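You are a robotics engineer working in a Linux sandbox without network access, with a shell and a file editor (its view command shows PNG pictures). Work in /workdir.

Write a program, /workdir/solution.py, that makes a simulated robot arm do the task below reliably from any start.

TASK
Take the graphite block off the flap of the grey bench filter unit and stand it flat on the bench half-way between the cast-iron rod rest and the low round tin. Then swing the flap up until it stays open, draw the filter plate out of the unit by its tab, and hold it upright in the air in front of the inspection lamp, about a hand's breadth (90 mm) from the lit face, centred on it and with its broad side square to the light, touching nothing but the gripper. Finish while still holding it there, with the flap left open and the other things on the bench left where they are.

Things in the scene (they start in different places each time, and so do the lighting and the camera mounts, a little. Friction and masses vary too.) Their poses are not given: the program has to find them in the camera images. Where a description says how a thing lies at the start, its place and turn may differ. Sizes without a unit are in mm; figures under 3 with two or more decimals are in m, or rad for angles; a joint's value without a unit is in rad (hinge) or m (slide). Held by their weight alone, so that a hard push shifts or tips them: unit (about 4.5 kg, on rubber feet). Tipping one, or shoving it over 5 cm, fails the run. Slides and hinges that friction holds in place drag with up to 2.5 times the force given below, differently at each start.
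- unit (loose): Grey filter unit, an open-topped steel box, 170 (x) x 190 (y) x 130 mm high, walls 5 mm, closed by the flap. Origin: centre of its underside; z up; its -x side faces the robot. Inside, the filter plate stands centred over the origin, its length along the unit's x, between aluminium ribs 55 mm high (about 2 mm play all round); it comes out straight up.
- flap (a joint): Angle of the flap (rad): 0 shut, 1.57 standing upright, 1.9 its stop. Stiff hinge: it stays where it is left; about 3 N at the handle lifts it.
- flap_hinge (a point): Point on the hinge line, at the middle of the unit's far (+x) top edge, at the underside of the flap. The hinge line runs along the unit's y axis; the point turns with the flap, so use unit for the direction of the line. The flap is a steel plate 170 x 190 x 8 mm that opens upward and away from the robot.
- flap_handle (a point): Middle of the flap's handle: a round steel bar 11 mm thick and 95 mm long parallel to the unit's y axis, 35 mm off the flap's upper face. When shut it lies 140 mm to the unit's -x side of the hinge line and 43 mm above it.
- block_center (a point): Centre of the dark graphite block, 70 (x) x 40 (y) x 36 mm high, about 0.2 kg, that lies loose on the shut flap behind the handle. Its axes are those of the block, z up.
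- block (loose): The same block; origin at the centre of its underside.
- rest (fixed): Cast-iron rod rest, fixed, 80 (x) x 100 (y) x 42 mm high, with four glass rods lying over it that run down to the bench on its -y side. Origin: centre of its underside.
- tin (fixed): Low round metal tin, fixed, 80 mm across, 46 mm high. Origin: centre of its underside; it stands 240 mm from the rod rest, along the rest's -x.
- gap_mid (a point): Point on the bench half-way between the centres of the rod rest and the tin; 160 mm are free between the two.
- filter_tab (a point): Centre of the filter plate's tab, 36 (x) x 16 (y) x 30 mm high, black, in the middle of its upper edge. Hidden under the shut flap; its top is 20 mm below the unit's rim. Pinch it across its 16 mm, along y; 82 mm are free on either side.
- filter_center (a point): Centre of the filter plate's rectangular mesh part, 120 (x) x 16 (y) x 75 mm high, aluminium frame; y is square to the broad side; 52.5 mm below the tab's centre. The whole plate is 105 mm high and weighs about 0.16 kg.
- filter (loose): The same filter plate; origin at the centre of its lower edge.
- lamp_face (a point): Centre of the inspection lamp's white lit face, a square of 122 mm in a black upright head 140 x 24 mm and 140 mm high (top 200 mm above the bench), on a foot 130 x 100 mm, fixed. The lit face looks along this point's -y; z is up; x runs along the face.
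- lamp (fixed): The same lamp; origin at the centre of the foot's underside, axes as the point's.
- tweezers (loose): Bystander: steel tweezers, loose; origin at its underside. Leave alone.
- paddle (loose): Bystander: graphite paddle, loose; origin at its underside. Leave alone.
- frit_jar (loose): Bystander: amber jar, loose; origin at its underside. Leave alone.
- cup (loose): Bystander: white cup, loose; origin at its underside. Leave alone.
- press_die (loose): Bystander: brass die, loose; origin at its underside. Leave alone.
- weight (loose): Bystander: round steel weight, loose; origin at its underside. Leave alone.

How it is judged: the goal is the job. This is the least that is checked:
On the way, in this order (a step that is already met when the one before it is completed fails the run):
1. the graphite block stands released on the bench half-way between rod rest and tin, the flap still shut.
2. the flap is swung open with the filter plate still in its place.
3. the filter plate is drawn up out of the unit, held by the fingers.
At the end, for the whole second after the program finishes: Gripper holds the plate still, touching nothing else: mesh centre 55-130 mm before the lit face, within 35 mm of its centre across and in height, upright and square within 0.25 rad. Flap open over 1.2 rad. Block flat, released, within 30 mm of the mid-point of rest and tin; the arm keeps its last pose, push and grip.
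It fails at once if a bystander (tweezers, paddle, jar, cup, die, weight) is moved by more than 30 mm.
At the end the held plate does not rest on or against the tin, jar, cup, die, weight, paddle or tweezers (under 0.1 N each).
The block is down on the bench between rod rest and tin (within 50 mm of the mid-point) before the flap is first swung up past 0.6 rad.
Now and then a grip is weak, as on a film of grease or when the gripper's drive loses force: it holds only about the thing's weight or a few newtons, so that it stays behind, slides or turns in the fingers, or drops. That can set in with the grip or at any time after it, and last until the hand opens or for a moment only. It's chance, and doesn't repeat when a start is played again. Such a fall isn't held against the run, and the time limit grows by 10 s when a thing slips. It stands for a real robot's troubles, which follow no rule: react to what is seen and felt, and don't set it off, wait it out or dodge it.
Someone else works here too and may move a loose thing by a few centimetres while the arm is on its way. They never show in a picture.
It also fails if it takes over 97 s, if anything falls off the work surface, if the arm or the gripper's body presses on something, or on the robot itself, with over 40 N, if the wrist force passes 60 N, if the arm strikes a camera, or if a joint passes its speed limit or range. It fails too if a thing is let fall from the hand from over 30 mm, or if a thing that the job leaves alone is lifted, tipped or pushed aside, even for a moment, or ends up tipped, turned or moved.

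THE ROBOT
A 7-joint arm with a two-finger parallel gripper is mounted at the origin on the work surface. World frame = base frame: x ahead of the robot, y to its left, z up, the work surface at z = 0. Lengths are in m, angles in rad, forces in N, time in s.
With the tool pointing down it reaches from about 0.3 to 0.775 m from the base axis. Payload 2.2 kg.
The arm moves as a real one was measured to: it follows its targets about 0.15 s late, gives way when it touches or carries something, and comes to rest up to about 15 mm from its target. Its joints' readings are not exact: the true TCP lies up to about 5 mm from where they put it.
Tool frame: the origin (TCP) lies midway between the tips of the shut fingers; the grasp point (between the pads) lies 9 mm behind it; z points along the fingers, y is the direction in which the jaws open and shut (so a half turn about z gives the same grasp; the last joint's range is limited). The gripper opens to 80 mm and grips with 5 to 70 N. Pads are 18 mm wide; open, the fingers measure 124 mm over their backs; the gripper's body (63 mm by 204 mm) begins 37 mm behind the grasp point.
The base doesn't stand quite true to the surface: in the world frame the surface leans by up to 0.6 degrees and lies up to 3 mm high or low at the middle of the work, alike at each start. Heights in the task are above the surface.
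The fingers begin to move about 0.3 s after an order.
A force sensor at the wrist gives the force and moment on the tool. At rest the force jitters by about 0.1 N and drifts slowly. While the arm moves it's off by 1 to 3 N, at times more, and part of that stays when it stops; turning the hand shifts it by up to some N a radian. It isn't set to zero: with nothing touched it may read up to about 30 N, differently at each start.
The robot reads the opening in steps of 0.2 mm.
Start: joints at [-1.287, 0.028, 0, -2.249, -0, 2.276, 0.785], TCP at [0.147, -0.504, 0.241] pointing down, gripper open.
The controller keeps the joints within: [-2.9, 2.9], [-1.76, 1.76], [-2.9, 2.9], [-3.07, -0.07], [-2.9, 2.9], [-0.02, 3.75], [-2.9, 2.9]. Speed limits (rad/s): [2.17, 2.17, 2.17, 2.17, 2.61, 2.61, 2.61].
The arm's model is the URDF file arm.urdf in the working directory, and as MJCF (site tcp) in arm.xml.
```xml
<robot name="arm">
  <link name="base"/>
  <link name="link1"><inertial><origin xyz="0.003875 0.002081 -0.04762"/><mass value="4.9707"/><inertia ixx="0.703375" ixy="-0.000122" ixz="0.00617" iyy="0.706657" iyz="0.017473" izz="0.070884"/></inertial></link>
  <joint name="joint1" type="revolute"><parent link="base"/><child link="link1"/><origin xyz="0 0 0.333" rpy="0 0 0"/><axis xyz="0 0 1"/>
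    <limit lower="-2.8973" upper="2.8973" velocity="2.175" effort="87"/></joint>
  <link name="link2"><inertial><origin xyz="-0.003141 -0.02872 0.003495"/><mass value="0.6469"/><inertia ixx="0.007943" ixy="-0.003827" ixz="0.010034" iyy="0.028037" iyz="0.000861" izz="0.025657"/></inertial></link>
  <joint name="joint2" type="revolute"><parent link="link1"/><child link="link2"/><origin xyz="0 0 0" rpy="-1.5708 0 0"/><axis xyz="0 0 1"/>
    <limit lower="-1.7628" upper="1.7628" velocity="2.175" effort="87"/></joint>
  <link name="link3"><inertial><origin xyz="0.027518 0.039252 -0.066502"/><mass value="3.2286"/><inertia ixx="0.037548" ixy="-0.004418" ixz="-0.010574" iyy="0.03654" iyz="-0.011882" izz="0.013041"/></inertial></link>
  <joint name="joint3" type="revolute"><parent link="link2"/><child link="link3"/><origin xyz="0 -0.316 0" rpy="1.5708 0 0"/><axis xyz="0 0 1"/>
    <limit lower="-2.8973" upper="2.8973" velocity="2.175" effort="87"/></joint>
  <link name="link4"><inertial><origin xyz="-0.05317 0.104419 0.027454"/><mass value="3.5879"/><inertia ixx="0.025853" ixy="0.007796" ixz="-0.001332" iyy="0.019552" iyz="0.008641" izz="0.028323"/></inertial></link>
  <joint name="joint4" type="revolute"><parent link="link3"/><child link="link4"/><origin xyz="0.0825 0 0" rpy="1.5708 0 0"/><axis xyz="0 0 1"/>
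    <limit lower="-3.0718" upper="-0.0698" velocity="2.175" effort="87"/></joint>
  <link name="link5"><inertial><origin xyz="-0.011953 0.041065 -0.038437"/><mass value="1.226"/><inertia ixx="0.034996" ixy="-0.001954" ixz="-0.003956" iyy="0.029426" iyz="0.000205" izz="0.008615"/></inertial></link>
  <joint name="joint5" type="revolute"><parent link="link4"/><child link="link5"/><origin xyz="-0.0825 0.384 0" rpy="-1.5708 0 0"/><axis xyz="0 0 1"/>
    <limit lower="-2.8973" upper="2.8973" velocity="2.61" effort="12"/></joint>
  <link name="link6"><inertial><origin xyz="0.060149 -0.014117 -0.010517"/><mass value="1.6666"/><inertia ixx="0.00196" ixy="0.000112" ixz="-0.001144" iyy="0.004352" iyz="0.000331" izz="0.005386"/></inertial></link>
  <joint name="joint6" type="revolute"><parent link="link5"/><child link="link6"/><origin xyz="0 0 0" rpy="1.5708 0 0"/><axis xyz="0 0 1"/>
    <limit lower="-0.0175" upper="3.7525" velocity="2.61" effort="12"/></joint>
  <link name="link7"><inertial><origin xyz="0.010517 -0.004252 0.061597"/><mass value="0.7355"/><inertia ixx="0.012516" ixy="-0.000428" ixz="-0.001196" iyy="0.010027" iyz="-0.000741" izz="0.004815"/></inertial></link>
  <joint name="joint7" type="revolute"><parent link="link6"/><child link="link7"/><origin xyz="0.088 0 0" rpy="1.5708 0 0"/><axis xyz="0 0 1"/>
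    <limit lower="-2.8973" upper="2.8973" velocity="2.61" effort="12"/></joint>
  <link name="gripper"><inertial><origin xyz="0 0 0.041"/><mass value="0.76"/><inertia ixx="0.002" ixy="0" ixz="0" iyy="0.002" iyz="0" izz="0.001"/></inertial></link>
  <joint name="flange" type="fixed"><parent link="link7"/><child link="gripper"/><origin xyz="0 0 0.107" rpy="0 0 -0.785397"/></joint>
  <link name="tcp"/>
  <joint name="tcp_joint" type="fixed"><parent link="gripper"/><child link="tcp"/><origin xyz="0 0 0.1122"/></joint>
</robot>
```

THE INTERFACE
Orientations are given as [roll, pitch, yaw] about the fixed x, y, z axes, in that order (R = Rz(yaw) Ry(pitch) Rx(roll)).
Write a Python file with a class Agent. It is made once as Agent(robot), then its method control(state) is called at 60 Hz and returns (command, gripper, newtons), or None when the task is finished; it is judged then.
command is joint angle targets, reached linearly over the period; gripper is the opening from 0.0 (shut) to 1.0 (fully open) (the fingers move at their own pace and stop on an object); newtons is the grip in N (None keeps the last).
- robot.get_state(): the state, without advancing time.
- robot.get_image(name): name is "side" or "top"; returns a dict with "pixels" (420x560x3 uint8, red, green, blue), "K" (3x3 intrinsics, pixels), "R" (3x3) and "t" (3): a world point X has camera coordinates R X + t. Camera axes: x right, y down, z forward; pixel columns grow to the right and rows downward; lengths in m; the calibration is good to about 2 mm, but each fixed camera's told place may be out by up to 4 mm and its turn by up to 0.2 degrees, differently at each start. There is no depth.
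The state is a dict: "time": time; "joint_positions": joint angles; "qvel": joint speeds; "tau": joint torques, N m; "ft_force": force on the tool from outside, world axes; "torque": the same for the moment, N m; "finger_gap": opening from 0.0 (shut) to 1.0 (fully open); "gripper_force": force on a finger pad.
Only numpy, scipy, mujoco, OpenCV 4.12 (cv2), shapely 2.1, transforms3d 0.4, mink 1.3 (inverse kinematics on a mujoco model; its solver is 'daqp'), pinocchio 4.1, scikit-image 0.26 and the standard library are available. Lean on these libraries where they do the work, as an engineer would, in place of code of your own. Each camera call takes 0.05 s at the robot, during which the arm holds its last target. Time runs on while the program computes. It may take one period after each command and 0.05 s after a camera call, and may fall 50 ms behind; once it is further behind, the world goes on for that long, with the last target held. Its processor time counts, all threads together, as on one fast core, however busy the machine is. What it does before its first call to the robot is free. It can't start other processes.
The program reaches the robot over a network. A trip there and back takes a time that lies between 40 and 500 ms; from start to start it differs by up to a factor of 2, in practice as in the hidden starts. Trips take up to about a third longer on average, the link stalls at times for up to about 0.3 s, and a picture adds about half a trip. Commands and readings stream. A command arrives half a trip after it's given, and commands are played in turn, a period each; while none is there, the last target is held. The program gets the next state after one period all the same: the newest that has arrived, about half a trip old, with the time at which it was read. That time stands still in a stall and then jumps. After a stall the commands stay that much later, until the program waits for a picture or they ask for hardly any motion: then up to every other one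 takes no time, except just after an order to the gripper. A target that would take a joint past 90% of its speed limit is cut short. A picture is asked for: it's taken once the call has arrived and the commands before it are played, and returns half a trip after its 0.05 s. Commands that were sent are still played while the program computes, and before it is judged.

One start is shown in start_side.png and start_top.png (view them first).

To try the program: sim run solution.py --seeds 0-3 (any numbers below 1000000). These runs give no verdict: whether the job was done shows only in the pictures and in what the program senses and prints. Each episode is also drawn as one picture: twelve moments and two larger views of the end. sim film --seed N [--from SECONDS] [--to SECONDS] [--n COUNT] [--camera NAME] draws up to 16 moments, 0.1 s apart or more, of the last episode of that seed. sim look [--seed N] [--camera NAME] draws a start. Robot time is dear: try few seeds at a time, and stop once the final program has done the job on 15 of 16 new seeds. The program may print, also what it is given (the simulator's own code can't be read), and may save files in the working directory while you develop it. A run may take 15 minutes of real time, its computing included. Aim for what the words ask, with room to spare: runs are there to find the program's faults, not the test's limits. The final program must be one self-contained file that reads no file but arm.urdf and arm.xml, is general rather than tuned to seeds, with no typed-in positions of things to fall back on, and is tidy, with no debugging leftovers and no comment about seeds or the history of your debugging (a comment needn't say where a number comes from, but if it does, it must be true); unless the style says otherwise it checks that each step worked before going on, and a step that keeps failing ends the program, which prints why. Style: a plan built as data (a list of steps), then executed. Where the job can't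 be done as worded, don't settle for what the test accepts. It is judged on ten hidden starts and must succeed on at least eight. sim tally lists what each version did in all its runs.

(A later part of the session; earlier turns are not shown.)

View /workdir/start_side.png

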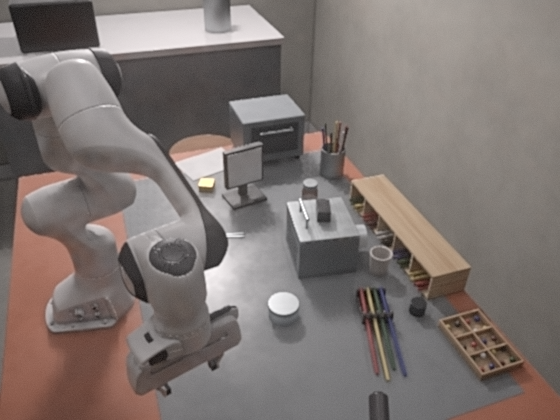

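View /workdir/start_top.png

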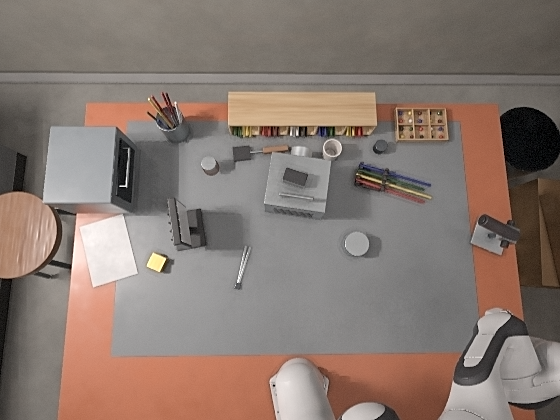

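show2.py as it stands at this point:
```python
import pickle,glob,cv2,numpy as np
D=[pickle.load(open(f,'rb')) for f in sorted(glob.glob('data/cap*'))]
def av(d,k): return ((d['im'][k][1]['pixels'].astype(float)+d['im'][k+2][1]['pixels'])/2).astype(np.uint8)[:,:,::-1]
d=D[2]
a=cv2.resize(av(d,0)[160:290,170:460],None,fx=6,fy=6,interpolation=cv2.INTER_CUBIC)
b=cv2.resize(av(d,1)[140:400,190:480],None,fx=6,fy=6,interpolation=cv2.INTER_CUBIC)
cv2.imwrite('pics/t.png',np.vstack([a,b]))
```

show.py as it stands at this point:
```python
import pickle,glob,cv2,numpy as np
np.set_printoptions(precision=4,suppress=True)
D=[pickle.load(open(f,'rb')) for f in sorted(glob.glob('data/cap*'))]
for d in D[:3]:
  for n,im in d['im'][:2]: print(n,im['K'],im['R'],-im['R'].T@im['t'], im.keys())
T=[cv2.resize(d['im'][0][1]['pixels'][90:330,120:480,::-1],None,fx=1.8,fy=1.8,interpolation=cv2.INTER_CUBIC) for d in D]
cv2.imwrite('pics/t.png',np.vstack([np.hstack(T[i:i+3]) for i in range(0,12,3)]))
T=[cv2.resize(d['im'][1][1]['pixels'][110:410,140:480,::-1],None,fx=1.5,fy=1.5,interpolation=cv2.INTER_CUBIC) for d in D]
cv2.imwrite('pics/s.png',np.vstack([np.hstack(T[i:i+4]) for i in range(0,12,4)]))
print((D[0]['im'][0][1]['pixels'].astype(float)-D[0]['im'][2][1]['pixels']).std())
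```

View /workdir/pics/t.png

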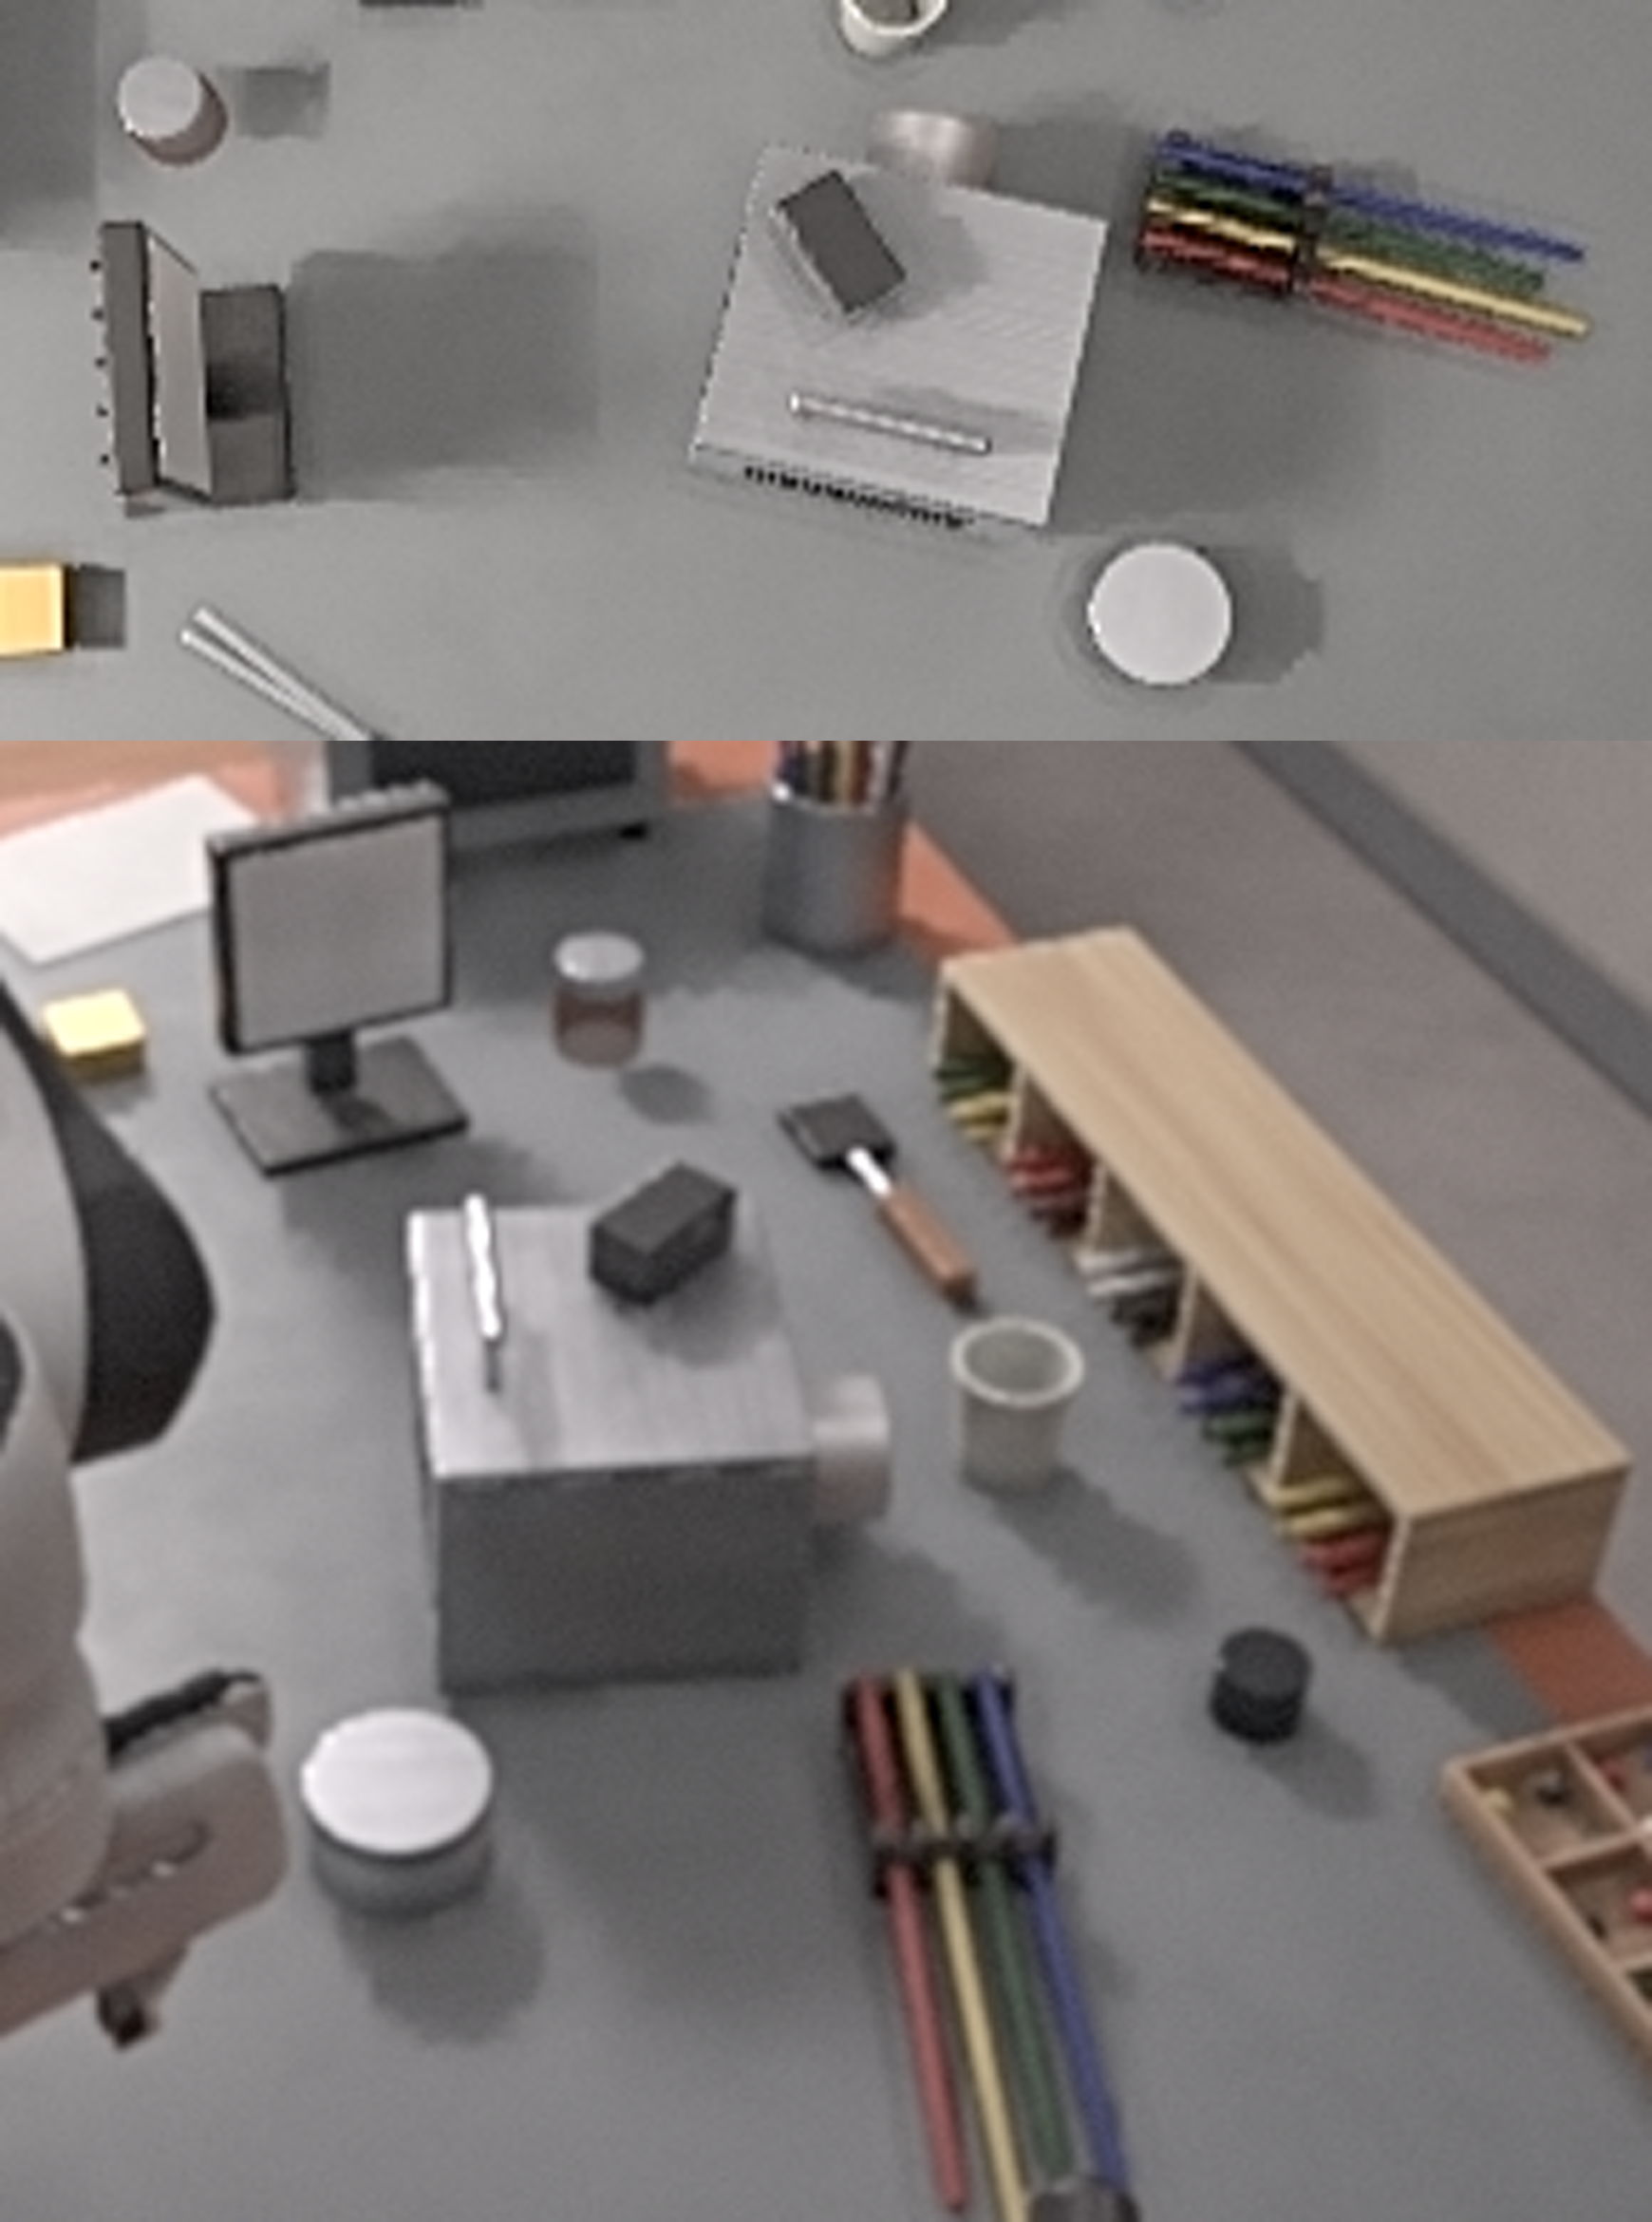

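```bash
cd /workdir; cat > p0_head.py <<'E'
"""Clear the filter unit's flap, open it, and hold the filter plate up to the lamp.

Things are found by matching wireframe models to the edges in both cameras. The job
itself is the list PLAN at the end of the file, which Agent executes step by step.
"""
from collections import deque, namedtuple
from itertools import product

import cv2
import mink
import mujoco
import numpy as np
from scipy.spatial.transform import Rotation
from shapely import affinity
from shapely.geometry import MultiPoint, Point, box

cv2.setNumThreads(1)

DT = 1 / 60
UP = np.array([0.0, 0.0, 1.0])

# Sizes from the task description (m).
UNIT = np.array([0.170, 0.190, 0.130])
FLAP_THICKNESS = 0.008
FLAP_TOP = UNIT[2] + FLAP_THICKNESS
HINGE = np.array([UNIT[0] / 2, 0.0, UNIT[2]])
HANDLE = np.array([-0.140, 0.0, 0.043])      # from the hinge, flap shut
HANDLE_BAR = np.array([0.011, 0.095, 0.011])
BLOCK = np.array([0.070, 0.040, 0.036])
REST = np.array([0.080, 0.100, 0.042])
TIN_RADIUS, TIN_HEIGHT, TIN_TO_REST = 0.040, 0.046, 0.240
MESH = np.array([0.120, 0.016, 0.075])
TAB = np.array([0.036, 0.016, 0.030])
TAB_TOP = UNIT[2] - 0.020
PLATE_HEIGHT = MESH[2] + TAB[2]
LAMP_HEAD = np.array([0.140, 0.024, 0.140])
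LAMP_FACE, LAMP_FACE_HEIGHT, LAMP_DISTANCE = 0.122, 0.130, 0.090
MAX_OPENING = 0.080
PAD_BEHIND_TCP = 0.009
HAND_BODY = (0.063, 0.204)


class StepFailed(Exception):
    """A step did not have the effect it should; the message says why."""


def rot_z(angle):
    return Rotation.from_euler("z", angle).as_matrix()


def rot_y(angle):
    return Rotation.from_euler("y", angle).as_matrix()


def wrap(angle, period=2 * np.pi):
    return (angle + period / 2) % period - period / 2


def to_world(pose, point):
    """A point given in the frame of an upright thing with pose (x, y, z, yaw)."""
    return pose[:3] + rot_z(pose[3]) @ point


E
cat > p1_vision.py <<'E'
# ------------------------------------------------------------------ wireframes

# An edge runs from a to b and is seen if one of its two faces (normals) is. Where it
# outlines its body, shade says if the side of `inside` is darker (-1), lighter (1) or either (0).
Edge = namedtuple("Edge", "a b normal1 normal2 inside shade")


def box_edges(size, centre, shade=0, turn=np.eye(3)):
    half, centre, edges = np.asarray(size) / 2, np.asarray(centre, float), []
    for k in range(3):
        i, j = (k + 1) % 3, (k + 2) % 3
        for si, sj in product((-1, 1), repeat=2):
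            n1, n2, along = si * turn[:, i], sj * turn[:, j], half[k] * turn[:, k]
            mid = centre + half[i] * n1 + half[j] * n2
            if half[k] > 0.009:
                edges.append(Edge(mid - along, mid + along, n1, n2, centre, shade))
    return edges


def outline_edges(corners, normal, shade=0):
    corners = np.asarray(corners)
    return [Edge(a, b, normal, -normal, corners.mean(0), shade)
            for a, b in zip(corners, np.roll(corners, 1, 0))]


def transformed(edges, turn, shift):
    return [Edge(turn @ e.a + shift, turn @ e.b + shift, turn @ e.normal1, turn @ e.normal2,
                 turn @ e.inside + shift, e.shade) for e in edges]


def flap_point(angle, offset):
    """Unit-frame place of the flap's point that lies at `offset` from the hinge when shut."""
    return HINGE + rot_y(angle) @ offset


def flap_edges(angle):
    plate = box_edges([*UNIT[:2], FLAP_THICKNESS], [-UNIT[0] / 2, 0, FLAP_THICKNESS / 2])
    return transformed(plate, rot_y(angle), HINGE)


def shut_unit_edges():
    return (box_edges([*UNIT[:2], FLAP_TOP], UP * FLAP_TOP / 2)
            + box_edges(HANDLE_BAR * [0.8, 1, 0.8], flap_point(0, HANDLE)))


def open_unit_edges(angle):
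    return box_edges(UNIT, UP * UNIT[2] / 2) + flap_edges(angle)


def block_edges(size=BLOCK):
    return box_edges(size, UP * size[2] / 2, shade=-1)


def rest_edges():
    return box_edges(REST * [1, 1, 0.6], UP * REST[2] * 0.3, shade=-1)


def tin_edges():
    angles = np.linspace(0, 2 * np.pi, 14, endpoint=False)
    radius = TIN_RADIUS * 1.01
    return outline_edges([[radius * np.cos(a), radius * np.sin(a), TIN_HEIGHT] for a in angles], UP)


def lamp_edges():
    """The lamp's head, with the origin on the bench below the centre of the lit face."""
    centre, h = UP * LAMP_FACE_HEIGHT, LAMP_FACE / 2
    face = [centre + [sx * h, 0, sz * h] for sx, sz in ((-1, -1), (1, -1), (1, 1), (-1, 1))]
    head = box_edges(LAMP_HEAD, centre + [0, LAMP_HEAD[1] / 2 + 0.001, 0], shade=-1)
    return head + 2 * outline_edges(face, np.array([0.0, -1.0, 0.0]), shade=1)


# ---------------------------------------------------------------------- vision

class View:
    """One camera picture, reduced to edge strength fields that don't depend on the lighting."""

    def __init__(self, image, shift=(0.0, 0.0)):
        K = image["K"].copy()
        K[:2, 2] += shift
        self.P = K @ np.c_[image["R"], image["t"]]
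        self.focal = K[0, 0]
        self.origin = -image["R"].T @ image["t"]
        self.pixels = image["pixels"]
        self.level = np.log(self.pixels.astype(np.float32).mean(2) + 12)
        self.fields = {"coarse": self._field(1.6, 0.02), "fine": self._field(0.7, 0.05)}
        self.free = np.ones(self.level.shape, np.float32)

    def _field(self, blur, knee):
        smooth = cv2.GaussianBlur(self.level, (0, 0), blur)
        gx, gy = (cv2.Sobel(smooth, cv2.CV_32F, *d, scale=1 / 8) for d in ((1, 0), (0, 1)))
        return np.dstack([gx, gy]) / (np.hypot(gx, gy) + knee)[..., None]

    def project(self, points):
        h = points @ self.P[:, :3].T + self.P[:, 3]
        return h[..., :2] / h[..., 2:]

    def hide(self, corners):
        """Leave out the part of the picture that the convex hull of these points covers."""
        hull = cv2.convexHull(np.round(self.project(corners)).astype(np.int32))
        cv2.fillConvexPoly(self.free, hull, 0.0)
        for field in self.fields.values():
            cv2.fillConvexPoly(field, hull, (0.0, 0.0))

    def match(self, edges, poses, scale):
        """Edge support and the edge length in sight (pixels) for each pose (x, y, z, yaw)."""
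        a, b, n1, n2, inside, shade = (np.array(column, np.float32) for column in zip(*edges))
        poses = poses.astype(np.float32)
        cos, sin = np.cos(poses[:, 3]), np.sin(poses[:, 3])
        frames = np.zeros((len(poses), 4, 4), np.float32)
        frames[:, 0, 0], frames[:, 0, 1], frames[:, 1, 0], frames[:, 1, 1] = cos, -sin, sin, cos
        frames[:, 2, 2] = frames[:, 3, 3] = 1
        frames[:, :3, 3] = poses[:, :3]
        cameras = (self.P.astype(np.float32) @ frames).reshape(-1, 4)

        def pixel(points):
            h = (cameras[:, :3] @ points.T + cameras[:, 3:]).reshape(len(poses), 3, -1)
            return h[:, 0] / h[:, 2], h[:, 1] / h[:, 2]

        eye = np.einsum("nji,nj->ni", frames[:, :3, :3], self.origin.astype(np.float32) - poses[:, :3])
        front1, front2 = (eye @ n.T > (a * n).sum(1) for n in (n1, n2))
        outline = front1 != front2
        (ua, va), (ub, vb), (ui, vi) = pixel(a), pixel(b), pixel(inside)
        du, dv = ub - ua, vb - va
        length = np.hypot(du, dv) + 1e-6
        inward = np.sign((ui - ua) * -dv + (vi - va) * du) / length
        count = 4 if scale == "coarse" else 14
        gradient, free = 0, 0
        for s in (np.arange(count, dtype=np.float32) + 0.5) / count:
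            u, v = ua + s * du, va + s * dv
            gradient = gradient + cv2.remap(self.fields[scale], u, v, cv2.INTER_LINEAR)
            free = free + cv2.remap(self.free, u, v, cv2.INTER_NEAREST)
        across = (gradient[..., 1] * du - gradient[..., 0] * dv) * inward
        support = np.where(outline & (shade != 0), shade * across, np.abs(across))
        weight = length / count * np.where(outline, 1.0, 0.5 * (front1 & front2) * (shade == 0))
        return (support * weight).sum(1), (free * weight).sum(1)


def score(views, edges, poses, scale="fine"):
    """Mean edge support (at most 1) per pose; a pose that is mostly out of sight scores low."""
    poses, parts = np.atleast_2d(poses), []
    for i in range(0, len(poses), 4096):
        support, length = np.sum([v.match(edges, poses[i:i + 4096], scale) for v in views], 0)
        parts.append(support / (length + 15))
    return np.concatenate(parts)


def pose_grid(xs, ys, z, yaws):
    return np.stack(np.meshgrid(xs, ys, [z], yaws, indexing="ij"), -1).reshape(-1, 4)


def span(reach, step):
    count = int(round(reach / step))
    return np.arange(-count, count + 1) * step


def refine(views, edges, pose, turn_step):
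    """Climb to the best fit near `pose`; returns it with its score."""
    for step in (1.0, 0.5, 0.2):
        shifts = span(2, 1) * 0.002 * step
        poses = pose + pose_grid(shifts, shifts, 0, np.unique(span(2, 1) * turn_step * step))
        scores = score(views, edges, poses)
        pose = poses[scores.argmax()]
    return pose, scores.max()


def best_fits(views, edges, poses, turn_step, count=4, coarse_views=None):
    """Refined fits from the best distinct places among `poses`, best first."""
    scores, fits = score(coarse_views or views, edges, poses, "coarse"), []
    for _ in range(count):
        seed = poses[scores.argmax()]
        fits.append(refine(views, edges, seed, turn_step))
        near = np.linalg.norm(poses[:, :2] - seed[:2], axis=1) < 0.012
        scores[near & (np.abs(wrap(poses[:, 3] - seed[3], np.pi)) <= 6 * turn_step)] = -1
    return sorted(fits, key=lambda fit: -fit[1])


def bench_grid(yaws, step=0.009):
    """Poses all over the part of the bench in front of the robot that the arm can work on."""
    poses = pose_grid(np.arange(0.2, 0.85, step), np.arange(-0.6, 0.6, step), 0, yaws)
    reach = np.linalg.norm(poses[:, :2], axis=1)
    return poses[(reach > 0.3) & (reach < 0.85)]


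def box_corners(size, centre, turn=np.eye(3)):
    return centre + (np.array(list(product((-0.5, 0.5), repeat=3))) * size) @ turn.T


def unit_corners(unit):
    return box_corners([*UNIT[:2], FLAP_TOP], unit[:3] + UP * FLAP_TOP / 2, rot_z(unit[3]))


def find_unit(views):
    poses = bench_grid(span(0.7, 0.1))
    return best_fits(views, shut_unit_edges(), poses, 0.015, count=8, coarse_views=views[:1])[0]


def find_lamp(views):
    poses = bench_grid(span(0.75, 0.125))
    return best_fits(views, lamp_edges(), poses, 0.025, count=8, coarse_views=views[1:])[0]


def find_tin_and_rest(views):
    """The best round lid that has the rod rest at the known distance from it."""
    pairs = []
    for tin, tin_score in best_fits(views, tin_edges(), bench_grid([0], 0.005), 0, count=5):
        yaws = span(np.pi, 0.015)
        poses = np.c_[tin[0] + TIN_TO_REST * np.cos(yaws), tin[1] + TIN_TO_REST * np.sin(yaws),
                      0 * yaws, yaws]
        rest, rest_score = best_fits(views, rest_edges(), poses, 0.01, count=2)[0]
        pairs.append((tin, rest, tin_score, rest_score))
    return max(pairs, key=lambda pair: pair[2] * pair[3])


def find_block_on_flap(views, unit):
    poses = pose_grid(span(UNIT[0] / 2, 0.005), span(UNIT[1] / 2, 0.005), FLAP_TOP, span(1.5, 0.15))
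    poses[:, :3] = poses[:, :3] @ rot_z(unit[3]).T + unit[:3]
    return best_fits(views, block_edges(), poses, 0.035)[0]


E
cat > tv.py <<'E'
exec(open('p0_head.py').read()+open('p1_vision.py').read())
import pickle,glob,time
np.set_printoptions(precision=3,suppress=True,linewidth=200)
def draw(im,v,edges,pose,f,col):
    for e in edges:
        eye=rot_z(pose[3]).T@(v.origin-pose[:3])
        if (eye-e.a)@e.normal1>0 or (eye-e.a)@e.normal2>0:
            p=[tuple(np.round(((v.project(to_world(pose,x))+.5)*f-.5)*16).astype(int)) for x in (e.a,e.b)]
            cv2.line(im,*p,col,1,cv2.LINE_AA,4)
if __name__=='__main__':
  D=[pickle.load(open(f,'rb')) for f in sorted(glob.glob('data/cap*'))]
  T=[];S=[];P=[]
  for d in D:
    t=time.process_time()
    V=[View(d['im'][k][1]) for k in (0,1)]
    u,su=find_unit(V); b,sb=find_block_on_flap(V,u); l,sl=find_lamp(V); tin,r,st,sr=find_tin_and_rest(V)
    print('u',u,'%.2f'%su,'b',b,'%.2f'%sb,'l',l,'%.2f'%sl,'tin',tin[:2],'r',r,'%.2f %.2f'%(st,sr),'d %.3f'%np.linalg.norm(r[:2]-tin[:2]),'t %.1f'%(time.process_time()-t))
    print('    per view', *[(refine([v],e,p,.015)[0]-p)[[0,1,3]]*1000 for e,p in ((shut_unit_edges(),u),(block_edges(),b),(lamp_edges(),l)) for v in V])
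    P.append((u,b,l,tin,r))
    for v,L,f,c in ((V[0],T,2,(slice(130*2,300*2),slice(140*2,470*2))),(V[1],S,2,(slice(120*2,390*2),slice(170*2,500*2)))):
        im=cv2.resize(v.pixels[:,:,::-1],None,fx=f,fy=f,interpolation=cv2.INTER_CUBIC)
        for e,p in ((shut_unit_edges(),u),(block_edges(),b),(lamp_edges(),l),(tin_edges(),tin),(rest_edges(),r)): draw(im,v,e,p,f,(0,255,0))
        L.append(im[c])
  pickle.dump(P,open('data/poses.pkl','wb'))
  cv2.imwrite('pics/t.png',np.vstack([np.hstack(T[i:i+3]) for i in range(0,12,3)]))
  cv2.imwrite('pics/s.png',np.vstack([np.hstack(S[i:i+3]) for i in range(0,12,3)]))
E
OMP_NUM_THREADS=1 python tv.py
```

View /workdir/pics/t.png

```text
u [0.458 0.153 0.    0.212] 0.42 b [0.491 0.156 0.138 0.485] 0.54 l [0.483 0.387 0.    0.265] 0.41 tin [ 0.82  -0.092] r [ 0.605 -0.196  0.    -2.676] 0.39 0.48 d 0.239 t 0.7
    per view [-1.  1.  0.] [ 3.4 -6.8 42. ] [-2.6  1.   4.5] [ 2.4 -6.8 51. ] [-6.8 -1.  16.5] [ 0.  -6.8 13.5]
u [ 0.522 -0.03   0.     0.049] 0.56 b [ 0.537 -0.035  0.138  0.053] 0.67 l [ 0.505  0.433  0.    -0.19 ] 0.40 tin [ 0.422 -0.396] r [ 0.633 -0.282  0.     0.505] 0.67 0.50 d 0.240 t 0.7
    per view [ 0.   0.  -7.5] [ -2.6  -2.6 -10.5] [ 1.  0. -3.] [ -0.6   0.  -30. ] [-0.2  4.  51. ] [ 1.6  0.6 24. ]
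u [ 0.499 -0.083  0.    -0.238] 0.48 b [ 0.541 -0.047  0.138  0.583] 0.56 l [0.482 0.305 0.    0.083] 0.50 tin [ 0.352 -0.238] r [ 0.586 -0.293  0.    -0.257] 0.67 0.55 d 0.241 t 0.6
    per view [ 1.4  0.4 -6. ] [-1.6 -1.6 -7.5] [  5.2  -4.4 -48. ] [-2.4 -3.  -6. ] [ 1. -2. 12.] [-0.4  3.  19.5]
u [ 0.544  0.123  0.    -0.2  ] 0.46 b [0.578 0.127 0.138 0.415] 0.52 l [0.517 0.333 0.    0.155] 0.33 tin [ 0.378 -0.29 ] r [ 0.62  -0.312  0.    -0.124] 0.70 0.53 d 0.243 t 0.6
    per view [ 2.  -2.  -4.5] [ 0.   5.4 -7.5] [  1.6  -0.6 -15. ] [-0.6  6.8 51. ] [1.8 0.  0. ] [  1.    6.8 -28.5]
u [ 0.56   0.104  0.    -0.205] 0.52 b [ 0.577  0.107  0.138 -1.563] 0.55 l [ 0.522  0.387  0.    -0.21 ] 0.38 tin [ 0.382 -0.349] r [ 0.623 -0.345  0.    -0.004] 0.67 0.45 d 0.242 t 0.6
    per view [-0.4 -0.4  0. ] [  4.6   2.6 -15. ] [0.  0.  7.5] [ -1.6  -6.4 -51. ] [  0.   -2.  -25.5] [  1.4   6.8 -51. ]
u [ 0.488  0.17   0.    -0.051] 0.34 b [0.549 0.212 0.138 1.507] 0.48 l [ 0.483  0.383  0.    -0.39 ] 0.33 tin [ 0.39  -0.239] r [ 0.632 -0.253  0.    -0.079] 0.67 0.48 d 0.242 t 0.6
    per view [  1.4   0.  -30. ] [ -0.4   4.4 -19.5] [0.4 1.  9. ] [ -3.   -6.8 -45. ] [-1.  -4.4 51. ] [ 0.4  1.  40.5]
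u [ 0.506  0.026  0.    -0.13 ] 0.50 b [ 0.552 -0.02   0.138  1.35 ] 0.57 l [ 0.552  0.293  0.    -0.27 ] 0.39 tin [ 0.391 -0.358] r [ 0.627 -0.302  0.     0.191] 0.64 0.47 d 0.243 t 0.6
    per view [ 3.  -1.6  3. ] [0. 3. 0.] [ 0.6 -1.4 51. ] [  0.4   4.4 -33. ] [ 0. -2. 15.] [ 1.4  6.8 12. ]
u [ 0.559 -0.089  0.    -0.061] 0.49 b [ 0.585 -0.134  0.138 -0.422] 0.62 l [0.471 0.358 0.    0.002] 0.45 tin [ 0.394 -0.403] r [ 0.616 -0.317  0.     0.363] 0.64 0.47 d 0.239 t 0.7
    per view [ 0.4 -1.4  0. ] [-0.4  4.   6. ] [-3.   0.6 34.5] [3.  4.4 0. ] [-3.  -2.   4.5] [3.6 6.8 4.5]
u [0.535 0.125 0.    0.148] 0.55 b [ 0.557  0.149  0.138 -0.373] 0.57 l [ 0.599  0.315  0.    -0.125] 0.39 tin [ 0.407 -0.295] r [ 0.64  -0.234  0.     0.233] 0.63 0.45 d 0.241 t 0.6
    per view [  2.    1.  -10.5] [-0.4 -2.6  0. ] [1.6 1.  4.5] [-1.6 -2.6 -9. ] [-2.8 -0.4  0. ] [  1.4   0.  -51. ]
u [ 0.509 -0.083  0.     0.149] 0.39 b [ 0.541 -0.101  0.138  0.325] 0.45 l [0.549 0.4   0.    0.23 ] 0.25 tin [ 0.364 -0.348] r [ 0.602 -0.303  0.     0.146] 0.64 0.47 d 0.242 t 0.7
    per view [  3.   -1.2 -10.5] [-6.4  0.   0. ] [ 2.  -0.6 -9. ] [-3.   1.4 45. ] [-3.6 -1.6 -7.5] [ 1.4  6.8 10.5]
u [ 0.498 -0.064  0.    -0.23 ] 0.50 b [ 0.542 -0.08   0.138  1.304] 0.58 l [ 0.54   0.366  0.    -0.007] 0.30 tin [ 0.386 -0.396] r [ 0.586 -0.271  0.     0.536] 0.70 0.48 d 0.237 t 0.6
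    per view [-2.6 -1.   0. ] [  3.4   4.  -21. ] [-4.4 -0.4 34.5] [2.6 6.  1.5] [ -4.6  -1.6 -12. ] [  2.4   6.  -15. ]
u [ 0.56  -0.082  0.    -0.175] 0.42 b [ 0.586 -0.118  0.138  0.37 ] 0.53 l [0.53  0.331 0.    0.285] 0.33 tin [ 0.391 -0.411] r [ 0.614 -0.324  0.     0.399] 0.61 0.48 d 0.239 t 0.6
    per view [ 1.  -6.8  0. ] [0.4 3.  1.5] [  1.   -0.6 -28.5] [  0.4   6.4 -36. ] [2. 1. 0.] [ 1.   6.8 16.5]
```

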